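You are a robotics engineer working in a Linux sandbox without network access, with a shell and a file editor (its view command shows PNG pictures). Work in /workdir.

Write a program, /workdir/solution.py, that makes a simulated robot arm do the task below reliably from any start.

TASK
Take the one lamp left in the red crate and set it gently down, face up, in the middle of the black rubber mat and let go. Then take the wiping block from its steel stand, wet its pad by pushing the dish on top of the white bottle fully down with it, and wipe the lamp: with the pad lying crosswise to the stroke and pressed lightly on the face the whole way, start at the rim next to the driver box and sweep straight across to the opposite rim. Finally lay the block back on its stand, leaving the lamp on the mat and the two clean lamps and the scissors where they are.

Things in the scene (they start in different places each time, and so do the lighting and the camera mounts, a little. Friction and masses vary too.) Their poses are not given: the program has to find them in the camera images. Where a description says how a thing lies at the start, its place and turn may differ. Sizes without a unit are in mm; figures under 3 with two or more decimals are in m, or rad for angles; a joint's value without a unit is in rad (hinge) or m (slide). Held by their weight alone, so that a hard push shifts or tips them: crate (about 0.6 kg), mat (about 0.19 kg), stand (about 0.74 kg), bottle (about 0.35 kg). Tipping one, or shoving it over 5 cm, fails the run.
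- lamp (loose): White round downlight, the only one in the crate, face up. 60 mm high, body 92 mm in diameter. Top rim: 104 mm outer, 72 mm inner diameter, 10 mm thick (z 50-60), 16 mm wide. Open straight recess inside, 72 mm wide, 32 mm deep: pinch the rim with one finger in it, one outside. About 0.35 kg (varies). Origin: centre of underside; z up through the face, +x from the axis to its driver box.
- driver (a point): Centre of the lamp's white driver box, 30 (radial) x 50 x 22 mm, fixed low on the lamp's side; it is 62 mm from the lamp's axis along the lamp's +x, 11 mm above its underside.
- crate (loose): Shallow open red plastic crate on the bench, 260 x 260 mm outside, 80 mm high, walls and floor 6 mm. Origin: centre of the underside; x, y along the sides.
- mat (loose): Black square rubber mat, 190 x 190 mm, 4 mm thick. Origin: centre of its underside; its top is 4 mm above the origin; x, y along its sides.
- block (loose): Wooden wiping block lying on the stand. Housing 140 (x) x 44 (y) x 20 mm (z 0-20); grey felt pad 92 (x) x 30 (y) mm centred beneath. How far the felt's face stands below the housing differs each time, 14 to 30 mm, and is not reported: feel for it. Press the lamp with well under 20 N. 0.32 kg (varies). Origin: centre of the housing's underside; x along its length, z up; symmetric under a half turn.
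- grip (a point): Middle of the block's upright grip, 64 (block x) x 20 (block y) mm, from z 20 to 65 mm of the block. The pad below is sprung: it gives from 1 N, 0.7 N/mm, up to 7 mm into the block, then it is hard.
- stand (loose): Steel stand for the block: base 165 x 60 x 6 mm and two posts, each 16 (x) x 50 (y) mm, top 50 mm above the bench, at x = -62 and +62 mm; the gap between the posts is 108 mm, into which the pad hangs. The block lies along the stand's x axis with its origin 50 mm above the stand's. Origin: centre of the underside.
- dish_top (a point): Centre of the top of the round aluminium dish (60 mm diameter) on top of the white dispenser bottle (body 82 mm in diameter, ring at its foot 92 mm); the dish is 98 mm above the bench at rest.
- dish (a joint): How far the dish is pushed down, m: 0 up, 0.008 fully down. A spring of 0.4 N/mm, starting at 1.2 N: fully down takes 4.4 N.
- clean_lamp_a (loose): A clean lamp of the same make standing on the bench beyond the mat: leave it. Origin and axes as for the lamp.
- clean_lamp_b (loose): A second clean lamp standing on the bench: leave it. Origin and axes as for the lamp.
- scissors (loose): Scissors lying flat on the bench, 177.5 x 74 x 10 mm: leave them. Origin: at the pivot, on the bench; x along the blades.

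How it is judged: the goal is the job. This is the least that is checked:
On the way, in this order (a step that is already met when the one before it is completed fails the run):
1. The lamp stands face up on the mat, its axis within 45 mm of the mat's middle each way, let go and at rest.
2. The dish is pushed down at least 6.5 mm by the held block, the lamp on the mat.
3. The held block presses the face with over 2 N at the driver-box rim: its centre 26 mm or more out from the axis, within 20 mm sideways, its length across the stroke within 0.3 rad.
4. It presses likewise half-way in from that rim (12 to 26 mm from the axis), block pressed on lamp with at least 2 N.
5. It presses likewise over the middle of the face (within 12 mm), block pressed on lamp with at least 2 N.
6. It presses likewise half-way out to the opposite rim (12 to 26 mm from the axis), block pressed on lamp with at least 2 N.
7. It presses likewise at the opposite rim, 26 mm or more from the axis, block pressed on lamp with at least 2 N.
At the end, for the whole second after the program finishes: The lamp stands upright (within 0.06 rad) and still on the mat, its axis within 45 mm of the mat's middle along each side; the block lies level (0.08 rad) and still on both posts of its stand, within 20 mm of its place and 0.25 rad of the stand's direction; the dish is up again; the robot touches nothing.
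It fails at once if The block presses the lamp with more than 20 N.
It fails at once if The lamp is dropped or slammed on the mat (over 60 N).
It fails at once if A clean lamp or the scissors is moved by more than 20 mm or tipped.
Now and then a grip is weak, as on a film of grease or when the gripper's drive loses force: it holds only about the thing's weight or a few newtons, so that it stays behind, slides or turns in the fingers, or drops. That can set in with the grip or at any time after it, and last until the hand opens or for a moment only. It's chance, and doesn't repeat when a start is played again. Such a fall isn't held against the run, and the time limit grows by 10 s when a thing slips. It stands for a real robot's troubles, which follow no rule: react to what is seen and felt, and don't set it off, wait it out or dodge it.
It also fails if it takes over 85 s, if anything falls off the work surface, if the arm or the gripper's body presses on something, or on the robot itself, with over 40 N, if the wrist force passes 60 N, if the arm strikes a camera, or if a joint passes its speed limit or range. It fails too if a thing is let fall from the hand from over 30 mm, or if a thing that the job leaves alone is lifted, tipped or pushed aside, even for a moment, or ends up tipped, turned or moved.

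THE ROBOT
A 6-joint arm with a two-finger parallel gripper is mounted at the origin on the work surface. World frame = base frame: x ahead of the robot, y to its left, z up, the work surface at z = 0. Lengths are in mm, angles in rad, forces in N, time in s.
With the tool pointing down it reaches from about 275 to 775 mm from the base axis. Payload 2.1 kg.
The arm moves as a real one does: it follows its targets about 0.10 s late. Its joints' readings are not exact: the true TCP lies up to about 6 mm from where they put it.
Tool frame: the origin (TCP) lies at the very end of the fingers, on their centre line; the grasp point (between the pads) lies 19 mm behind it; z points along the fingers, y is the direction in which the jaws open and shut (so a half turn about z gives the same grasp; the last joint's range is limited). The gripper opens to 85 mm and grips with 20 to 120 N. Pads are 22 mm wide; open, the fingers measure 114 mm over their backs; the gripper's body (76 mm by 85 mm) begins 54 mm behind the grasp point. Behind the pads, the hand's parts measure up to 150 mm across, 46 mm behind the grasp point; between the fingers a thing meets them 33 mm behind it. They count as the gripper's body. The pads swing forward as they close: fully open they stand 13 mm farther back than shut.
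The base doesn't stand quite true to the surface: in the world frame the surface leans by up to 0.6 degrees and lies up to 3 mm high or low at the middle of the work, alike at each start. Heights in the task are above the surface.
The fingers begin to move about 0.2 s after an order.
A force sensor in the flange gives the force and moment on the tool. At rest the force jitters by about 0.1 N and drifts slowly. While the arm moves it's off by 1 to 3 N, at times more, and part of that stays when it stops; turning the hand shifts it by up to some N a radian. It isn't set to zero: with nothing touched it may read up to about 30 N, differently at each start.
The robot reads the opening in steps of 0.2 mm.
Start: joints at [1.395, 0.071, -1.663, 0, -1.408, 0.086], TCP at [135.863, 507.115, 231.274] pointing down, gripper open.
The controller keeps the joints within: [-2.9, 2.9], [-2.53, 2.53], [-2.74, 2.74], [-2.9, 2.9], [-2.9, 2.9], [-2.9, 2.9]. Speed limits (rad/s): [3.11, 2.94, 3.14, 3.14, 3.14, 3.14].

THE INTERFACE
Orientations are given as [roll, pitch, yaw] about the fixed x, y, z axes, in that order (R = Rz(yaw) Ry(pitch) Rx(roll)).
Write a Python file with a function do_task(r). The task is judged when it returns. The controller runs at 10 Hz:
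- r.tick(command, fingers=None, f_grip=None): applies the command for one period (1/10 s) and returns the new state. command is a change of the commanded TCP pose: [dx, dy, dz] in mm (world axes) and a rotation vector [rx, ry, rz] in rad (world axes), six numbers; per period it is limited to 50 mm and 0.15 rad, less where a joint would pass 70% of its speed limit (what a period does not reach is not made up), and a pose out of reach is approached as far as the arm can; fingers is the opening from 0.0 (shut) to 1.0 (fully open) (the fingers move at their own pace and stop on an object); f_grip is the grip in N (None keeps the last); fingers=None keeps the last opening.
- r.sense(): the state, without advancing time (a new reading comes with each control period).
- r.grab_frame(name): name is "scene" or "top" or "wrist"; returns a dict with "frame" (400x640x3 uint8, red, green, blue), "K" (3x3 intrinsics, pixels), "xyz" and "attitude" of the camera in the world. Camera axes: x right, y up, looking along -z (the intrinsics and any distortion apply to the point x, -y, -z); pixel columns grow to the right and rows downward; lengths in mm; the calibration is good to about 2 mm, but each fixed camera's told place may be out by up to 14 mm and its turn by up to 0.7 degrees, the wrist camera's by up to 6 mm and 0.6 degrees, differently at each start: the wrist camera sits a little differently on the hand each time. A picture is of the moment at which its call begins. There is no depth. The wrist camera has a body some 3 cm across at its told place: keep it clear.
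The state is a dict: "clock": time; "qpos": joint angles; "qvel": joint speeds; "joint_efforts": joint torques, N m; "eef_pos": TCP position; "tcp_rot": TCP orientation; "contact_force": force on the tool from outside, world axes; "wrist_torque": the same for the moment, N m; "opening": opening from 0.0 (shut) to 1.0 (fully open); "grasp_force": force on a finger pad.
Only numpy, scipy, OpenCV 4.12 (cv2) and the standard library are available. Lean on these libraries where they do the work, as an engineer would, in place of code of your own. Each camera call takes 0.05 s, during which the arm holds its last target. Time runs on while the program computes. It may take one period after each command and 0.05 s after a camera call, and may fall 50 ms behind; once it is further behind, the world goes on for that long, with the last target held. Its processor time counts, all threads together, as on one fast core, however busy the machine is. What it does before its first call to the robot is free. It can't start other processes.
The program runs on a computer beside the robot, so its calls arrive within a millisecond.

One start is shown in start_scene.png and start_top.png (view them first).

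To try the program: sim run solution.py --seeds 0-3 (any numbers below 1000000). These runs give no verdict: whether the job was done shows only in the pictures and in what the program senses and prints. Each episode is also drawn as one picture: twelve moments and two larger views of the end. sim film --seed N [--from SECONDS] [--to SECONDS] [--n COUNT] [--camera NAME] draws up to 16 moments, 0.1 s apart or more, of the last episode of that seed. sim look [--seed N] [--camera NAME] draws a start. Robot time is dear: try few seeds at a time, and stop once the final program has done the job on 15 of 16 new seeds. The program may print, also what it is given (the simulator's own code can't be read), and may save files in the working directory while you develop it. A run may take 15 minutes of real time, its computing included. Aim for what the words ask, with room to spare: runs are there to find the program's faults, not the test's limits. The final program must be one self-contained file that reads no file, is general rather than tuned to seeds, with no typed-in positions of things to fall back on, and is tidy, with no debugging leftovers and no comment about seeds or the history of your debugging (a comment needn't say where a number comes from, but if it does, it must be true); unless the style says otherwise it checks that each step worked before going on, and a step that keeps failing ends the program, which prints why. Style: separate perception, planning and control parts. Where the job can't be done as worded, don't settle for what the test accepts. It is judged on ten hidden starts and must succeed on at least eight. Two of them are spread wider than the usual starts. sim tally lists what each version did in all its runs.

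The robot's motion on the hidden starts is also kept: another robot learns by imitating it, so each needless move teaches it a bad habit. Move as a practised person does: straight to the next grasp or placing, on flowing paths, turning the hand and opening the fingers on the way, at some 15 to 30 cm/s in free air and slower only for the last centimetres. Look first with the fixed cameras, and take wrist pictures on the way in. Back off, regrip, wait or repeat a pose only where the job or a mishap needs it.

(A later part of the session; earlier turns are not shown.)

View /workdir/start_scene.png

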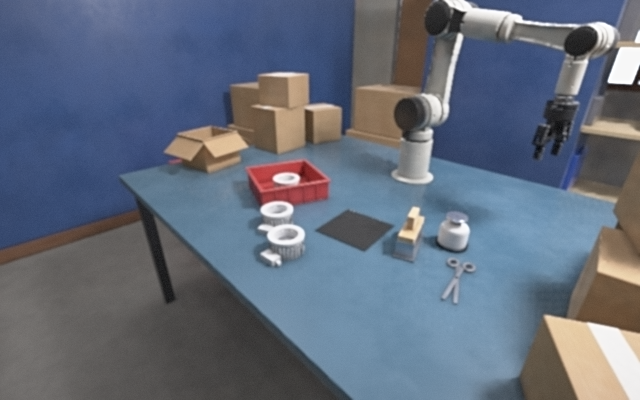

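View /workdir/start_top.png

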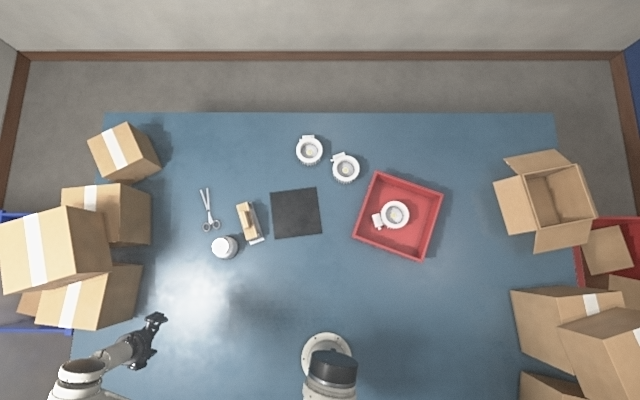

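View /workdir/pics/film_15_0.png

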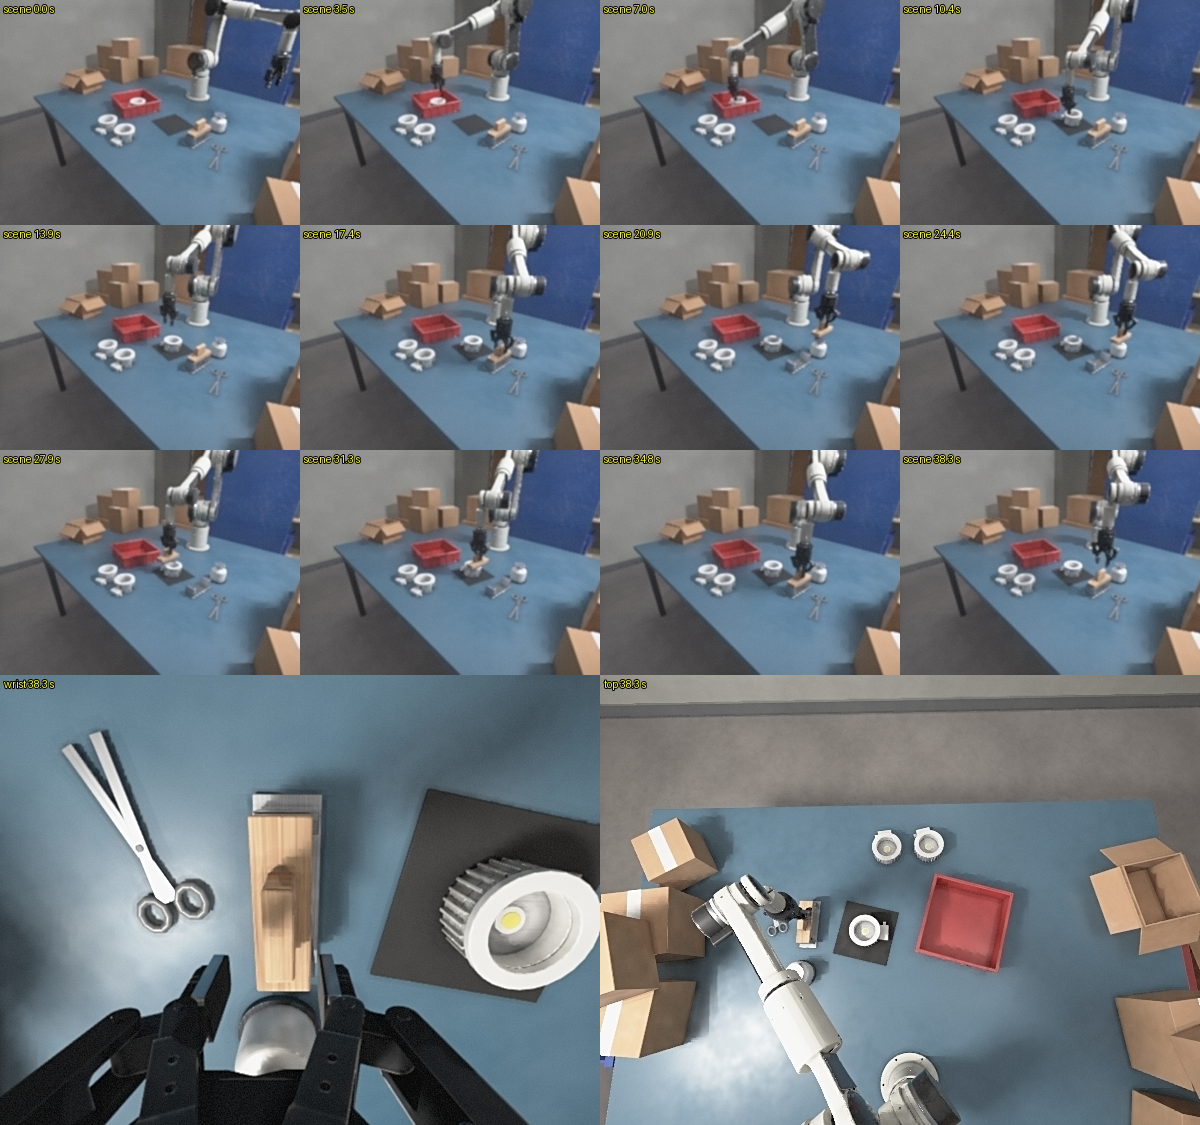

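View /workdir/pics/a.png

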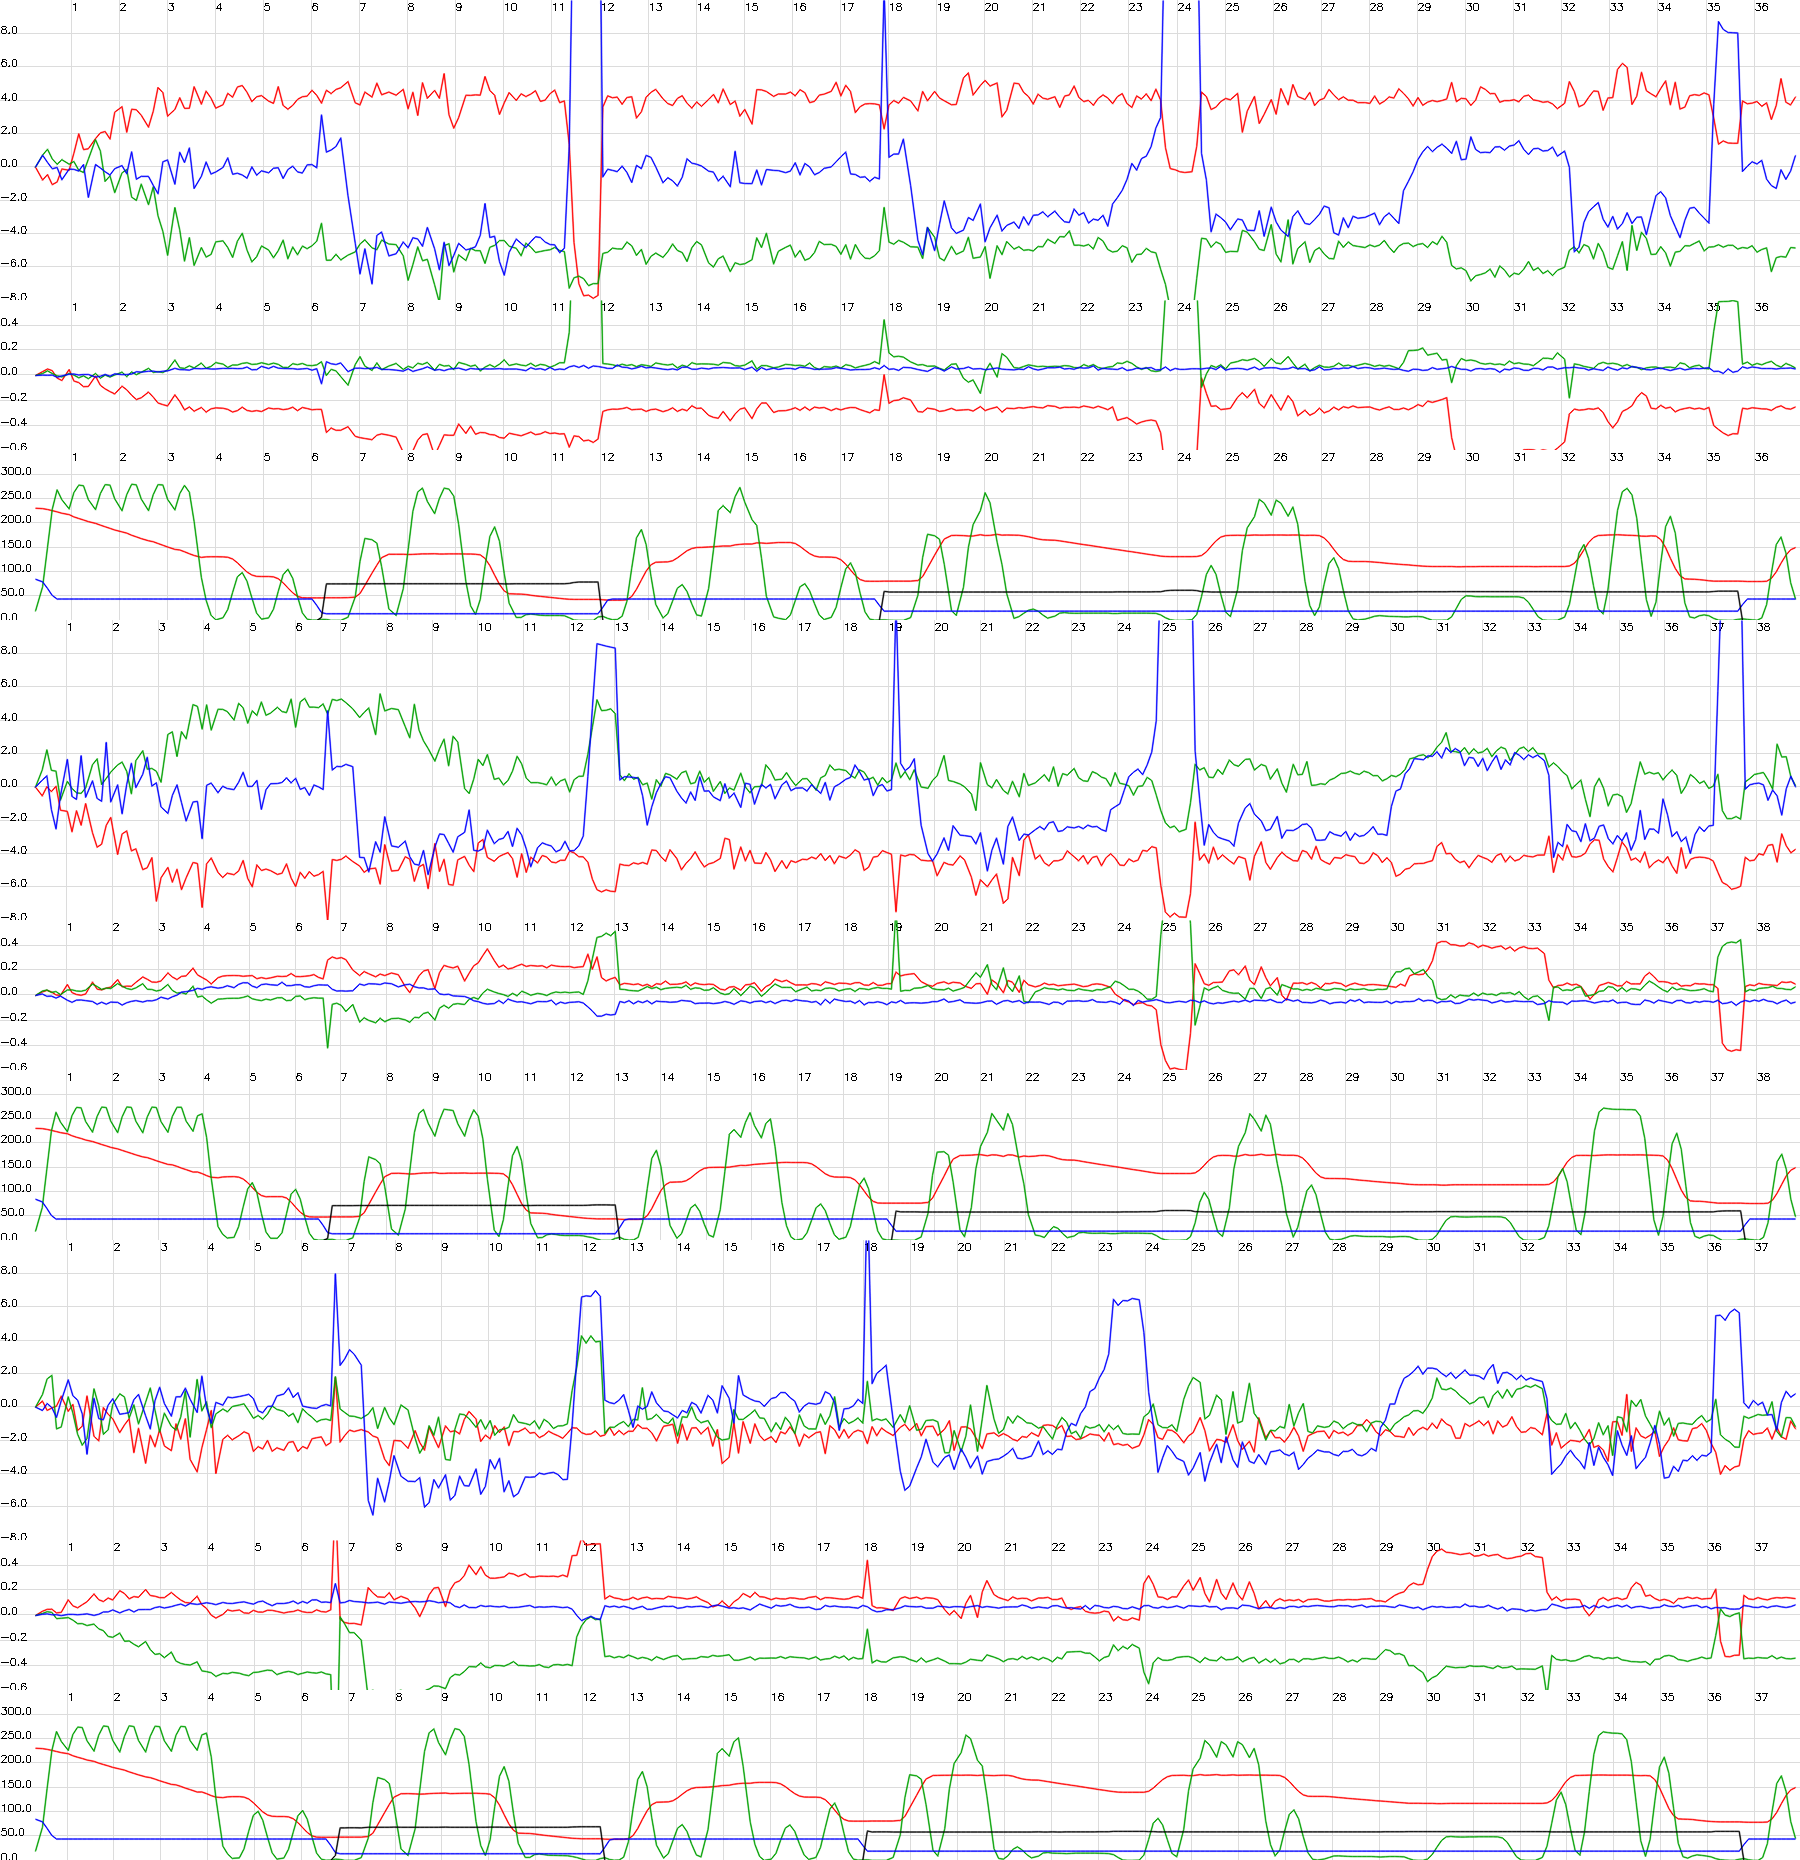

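```bash
cd /workdir; cat > dev/t2.py <<'E'
exec(open('dev/a_head.py').read()+open('dev/b_perc.py').read()+open('dev/viz.py').read())
import glob,pickle
np.set_printoptions(precision=1,suppress=True,linewidth=250)
for f in sorted(glob.glob('data/r_*.pkl')):
    d=pickle.load(open(f,'rb'));S=[t[2] for t in d['ticks']];T=np.array([s['clock'] for s in S])
    cz=S[0]['eef_pos'][2]+np.cumsum([t[0][2] for t in d['ticks']])
    for m,t in d['marks']:
        if m=='wipe':continue
        i=np.searchsorted(T,t);n=dict(setdown=18,dish=30,lamp=26,stand=11)[m]
        print(m,' '.join('%.1f/%.1f:%.1f'%(cz[k],S[k]['eef_pos'][2],S[k]['contact_force'][2]-S[i]['contact_force'][2]) for k in range(i,i+n)))
    i=[k for k,t in enumerate(d['ticks']) if t[1]==0][0]
    print([(round(s['opening']*85,1),round(s['grasp_force'])) for s in S[i:i+20]], S[200]['opening']*85,S[200]['grasp_force'])
d=pickle.load(open(sorted(glob.glob('data/r_*.pkl'))[1],'rb'))
ims=[]
for n,f,s in d['shots'][2:]:
    if n=='wrist':
        im=cv2.resize(f['frame'],None,fx=.5,fy=.5,interpolation=cv2.INTER_AREA);cv2.putText(im,'%.1f'%s['clock'],(2,12),0,.4,(255,255,0));ims.append(im)
sheet(ims,6,'pics/a.png')
E
python3 dev/t2.py
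```

View /workdir/pics/a.png

```text
setdown 54.2/55.0:0.0 53.2/54.5:0.8 52.2/54.3:0.5 51.2/53.3:0.3 50.2/51.9:0.6 49.2/50.7:0.9 48.2/49.6:0.9 47.2/48.5:0.6 46.2/47.5:0.5 45.2/46.5:0.4 44.2/45.5:-0.0 43.2/44.5:0.2 42.2/43.6:6.4 41.2/43.4:24.3 41.2/43.4:31.4 41.2/43.4:31.8 41.2/43.4:31.8 41.2/43.4:31.8
dish 165.0/165.5:0.0 163.5/165.2:0.3 162.0/163.9:-0.0 160.5/162.2:-0.3 159.0/160.6:-0.3 157.5/159.2:0.5 156.0/157.7:0.1 154.5/156.2:0.2 153.0/154.7:-0.4 151.5/153.2:-0.1 150.0/151.7:-0.2 148.5/150.2:0.1 147.0/148.7:-0.6 145.5/147.2:0.8 144.0/145.8:1.1 142.5/144.3:1.6 141.0/142.8:2.2 139.5/141.3:3.2 138.0/139.8:2.8 136.5/138.3:3.5 135.0/136.8:3.6 133.5/135.3:4.2 132.0/133.9:5.3 130.5/132.4:6.0 129.0/131.6:19.4 129.0/131.3:25.0 129.0/131.3:25.4 129.0/131.3:25.4 129.0/131.3:25.7 129.6/131.3:25.5
lamp 121.0/121.4:0.0 120.2/121.3:0.1 119.4/120.9:0.2 118.6/120.2:0.3 117.8/119.2:-0.4 117.0/118.2:0.1 116.2/117.3:0.3 115.4/116.5:0.0 114.6/115.7:-0.3 113.8/114.9:1.6 113.0/114.3:2.2 112.2/113.5:2.8 111.4/112.7:3.5 110.6/111.8:4.0 110.6/111.2:4.3 110.6/111.1:4.0 110.6/111.1:4.3 110.6/111.1:4.4 110.6/111.1:4.2 110.6/111.0:3.9 110.6/110.6:4.6 110.6/110.6:3.5 110.6/110.8:3.5 110.6/110.8:4.9 110.6/110.9:4.1 110.6/110.9:3.9
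stand 84.4/85.7:0.0 83.6/85.0:0.7 82.8/84.8:0.8 82.0/84.1:0.4 81.2/82.9:0.1 80.4/81.8:-0.2 79.6/81.0:7.0 79.6/80.9:11.9 79.6/80.9:11.5 79.6/80.9:11.3 79.6/80.9:11.3
[(44.3, 0), (44.3, 0), (31.0, 0), (16.1, 6), (13.8, 75), (13.8, 75), (13.8, 75), (13.8, 75), (13.8, 75), (13.8, 75), (13.8, 75), (13.8, 75), (13.8, 75), (13.8, 75), (13.8, 76), (13.8, 76), (13.8, 75), (13.8, 75), (13.8, 75), (13.8, 75)] 19.289227166276348 58.629984855651855
setdown 56.0/56.7:0.0 55.0/56.3:1.1 54.0/56.1:1.4 53.0/55.2:1.3 52.0/53.8:1.2 51.0/52.5:0.9 50.0/51.4:1.0 49.0/50.3:1.5 48.0/49.3:0.9 47.0/48.3:1.0 46.0/47.3:1.2 45.0/46.3:1.8 44.0/45.4:5.4 43.0/44.8:9.5 43.0/44.4:13.4 43.0/44.4:13.3 43.0/44.4:13.2 43.0/44.4:13.2
dish 165.0/165.6:0.0 163.5/165.3:-0.1 162.0/163.9:0.0 160.5/162.2:-0.1 159.0/160.6:0.1 157.5/159.2:0.0 156.0/157.7:0.0 154.5/156.2:-0.2 153.0/154.7:-0.3 151.5/153.2:1.0 150.0/151.9:1.2 148.5/150.4:1.4 147.0/148.9:2.2 145.5/147.4:3.0 144.0/145.9:3.3 142.5/144.4:3.5 141.0/142.9:3.1 139.5/141.4:3.7 138.0/140.0:4.5 136.5/138.5:6.4 135.0/137.9:16.3 135.0/137.7:21.2 135.0/137.7:21.6 135.0/137.7:21.5 135.0/137.7:21.4 135.5/137.7:21.4 138.6/137.8:19.3 145.5/139.2:4.5 155.0/145.0:1.7 164.5/154.9:-1.1
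lamp 127.0/127.4:0.0 126.2/127.3:-0.1 125.4/126.9:0.2 124.6/126.2:-0.4 123.8/125.2:0.1 123.0/124.2:-0.1 122.2/123.3:-0.1 121.4/122.5:0.2 120.6/121.7:0.5 119.8/120.9:0.0 119.0/120.1:0.0 118.2/119.3:-0.1 117.4/118.6:1.7 116.6/117.9:2.6 115.8/117.1:2.7 115.0/116.3:3.6 114.2/115.5:3.9 114.2/114.8:4.5 114.2/114.7:4.5 114.2/114.7:4.5 114.2/114.7:4.7 114.2/114.6:4.7 114.2/114.4:4.9 114.2/113.9:4.6 114.2/114.0:5.2 114.2/114.4:4.9
stand 80.3/81.4:0.0 79.5/80.8:1.1 78.7/80.6:1.6 77.9/79.9:1.3 77.1/78.8:1.6 76.3/77.7:1.7 75.5/76.8:9.7 75.5/76.8:17.9 75.5/76.8:18.1 75.5/76.8:18.0 75.5/76.8:18.0
[(44.3, 0), (44.3, 0), (31.0, 0), (16.1, 4), (13.8, 72), (13.8, 72), (13.8, 72), (13.8, 72), (13.8, 72), (13.8, 72), (13.8, 72), (13.8, 72), (13.8, 72), (13.8, 72), (13.8, 72), (13.8, 72), (13.8, 72), (13.8, 72), (13.8, 72), (13.8, 72)] 19.289227166276348 58.60606491565704
setdown 55.3/56.1:0.0 54.3/55.7:1.0 53.3/55.5:1.0 52.3/54.5:1.0 51.3/53.1:1.2 50.3/51.8:1.1 49.3/50.7:1.2 48.3/49.7:1.3 47.3/48.6:1.1 46.3/47.6:0.8 45.3/46.6:0.8 44.3/45.7:4.1 43.3/45.1:8.0 43.3/44.6:11.8 43.3/44.5:11.9 43.3/44.5:11.8 43.3/44.5:12.2 43.3/44.6:11.8
dish 165.0/165.5:0.0 163.5/165.3:0.9 162.0/163.9:0.1 160.5/162.2:0.3 159.0/160.7:0.1 157.5/159.2:0.4 156.0/157.7:0.4 154.5/156.3:1.5 153.0/154.9:2.0 151.5/153.4:1.8 150.0/151.9:2.5 148.5/150.4:2.9 147.0/148.9:3.9 145.5/147.4:4.0 144.0/145.9:4.7 142.5/144.4:5.2 141.0/143.0:6.1 139.5/141.6:9.4 139.5/140.6:9.0 139.5/140.4:9.3 139.5/140.4:9.3 139.5/140.4:9.5 139.9/140.4:9.4 142.7/140.4:7.4 148.8/142.5:3.8 157.3/149.0:1.9 165.7/157.8:-1.0 171.8/166.4:-0.1 174.6/172.4:0.6 175.0/174.9:0.3
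lamp 131.5/132.0:0.0 130.7/131.8:-0.1 129.9/131.4:-0.1 129.1/130.6:-0.3 128.3/129.6:-0.3 127.5/128.7:-0.1 126.7/127.8:-0.1 125.9/127.0:0.0 125.1/126.2:-0.3 124.3/125.4:-0.3 123.5/124.6:-0.2 122.7/123.8:0.1 121.9/123.0:-0.1 121.1/122.3:1.3 120.3/121.6:1.8 119.5/120.8:2.8 118.7/120.0:2.8 117.9/119.2:3.6 117.1/118.4:4.3 117.1/117.7:4.5 117.1/117.6:4.7 117.1/117.6:5.0 117.1/117.6:4.6 117.1/117.6:4.9 117.1/117.4:4.9 117.1/116.9:4.8
stand 84.6/85.7:0.0 83.8/85.1:0.7 83.0/84.9:0.6 82.2/84.2:0.9 81.4/83.1:0.7 80.6/82.0:1.0 79.8/81.0:0.9 79.0/80.2:1.2 78.2/79.5:9.3 78.2/79.4:9.4 78.2/79.3:9.1
[(44.3, 0), (44.3, 0), (31.0, 0), (16.1, 10), (13.8, 67), (13.8, 67), (13.8, 67), (13.8, 67), (13.8, 67), (13.8, 68), (13.8, 68), (13.8, 68), (13.8, 68), (13.8, 68), (13.8, 68), (13.8, 68), (13.8, 68), (13.8, 68), (13.8, 68), (13.8, 68)] 19.289227166276348 58.67656409740448
Traceback (most recent call last):
  File "/workdir/dev/t2.py", line 17, in <module>
    im=cv2.resize(f['frame'],None,fx=.5,fy=.5,interpolation=cv2.INTER_AREA);cv2.putText(im,'%.1f'%s['clock'],(2,12),0,.4,(255,255,0));ims.append(im)
                                                                                                  ~^^^^^^^^^
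TypeError: 'NoneType' object is not subscriptable
```

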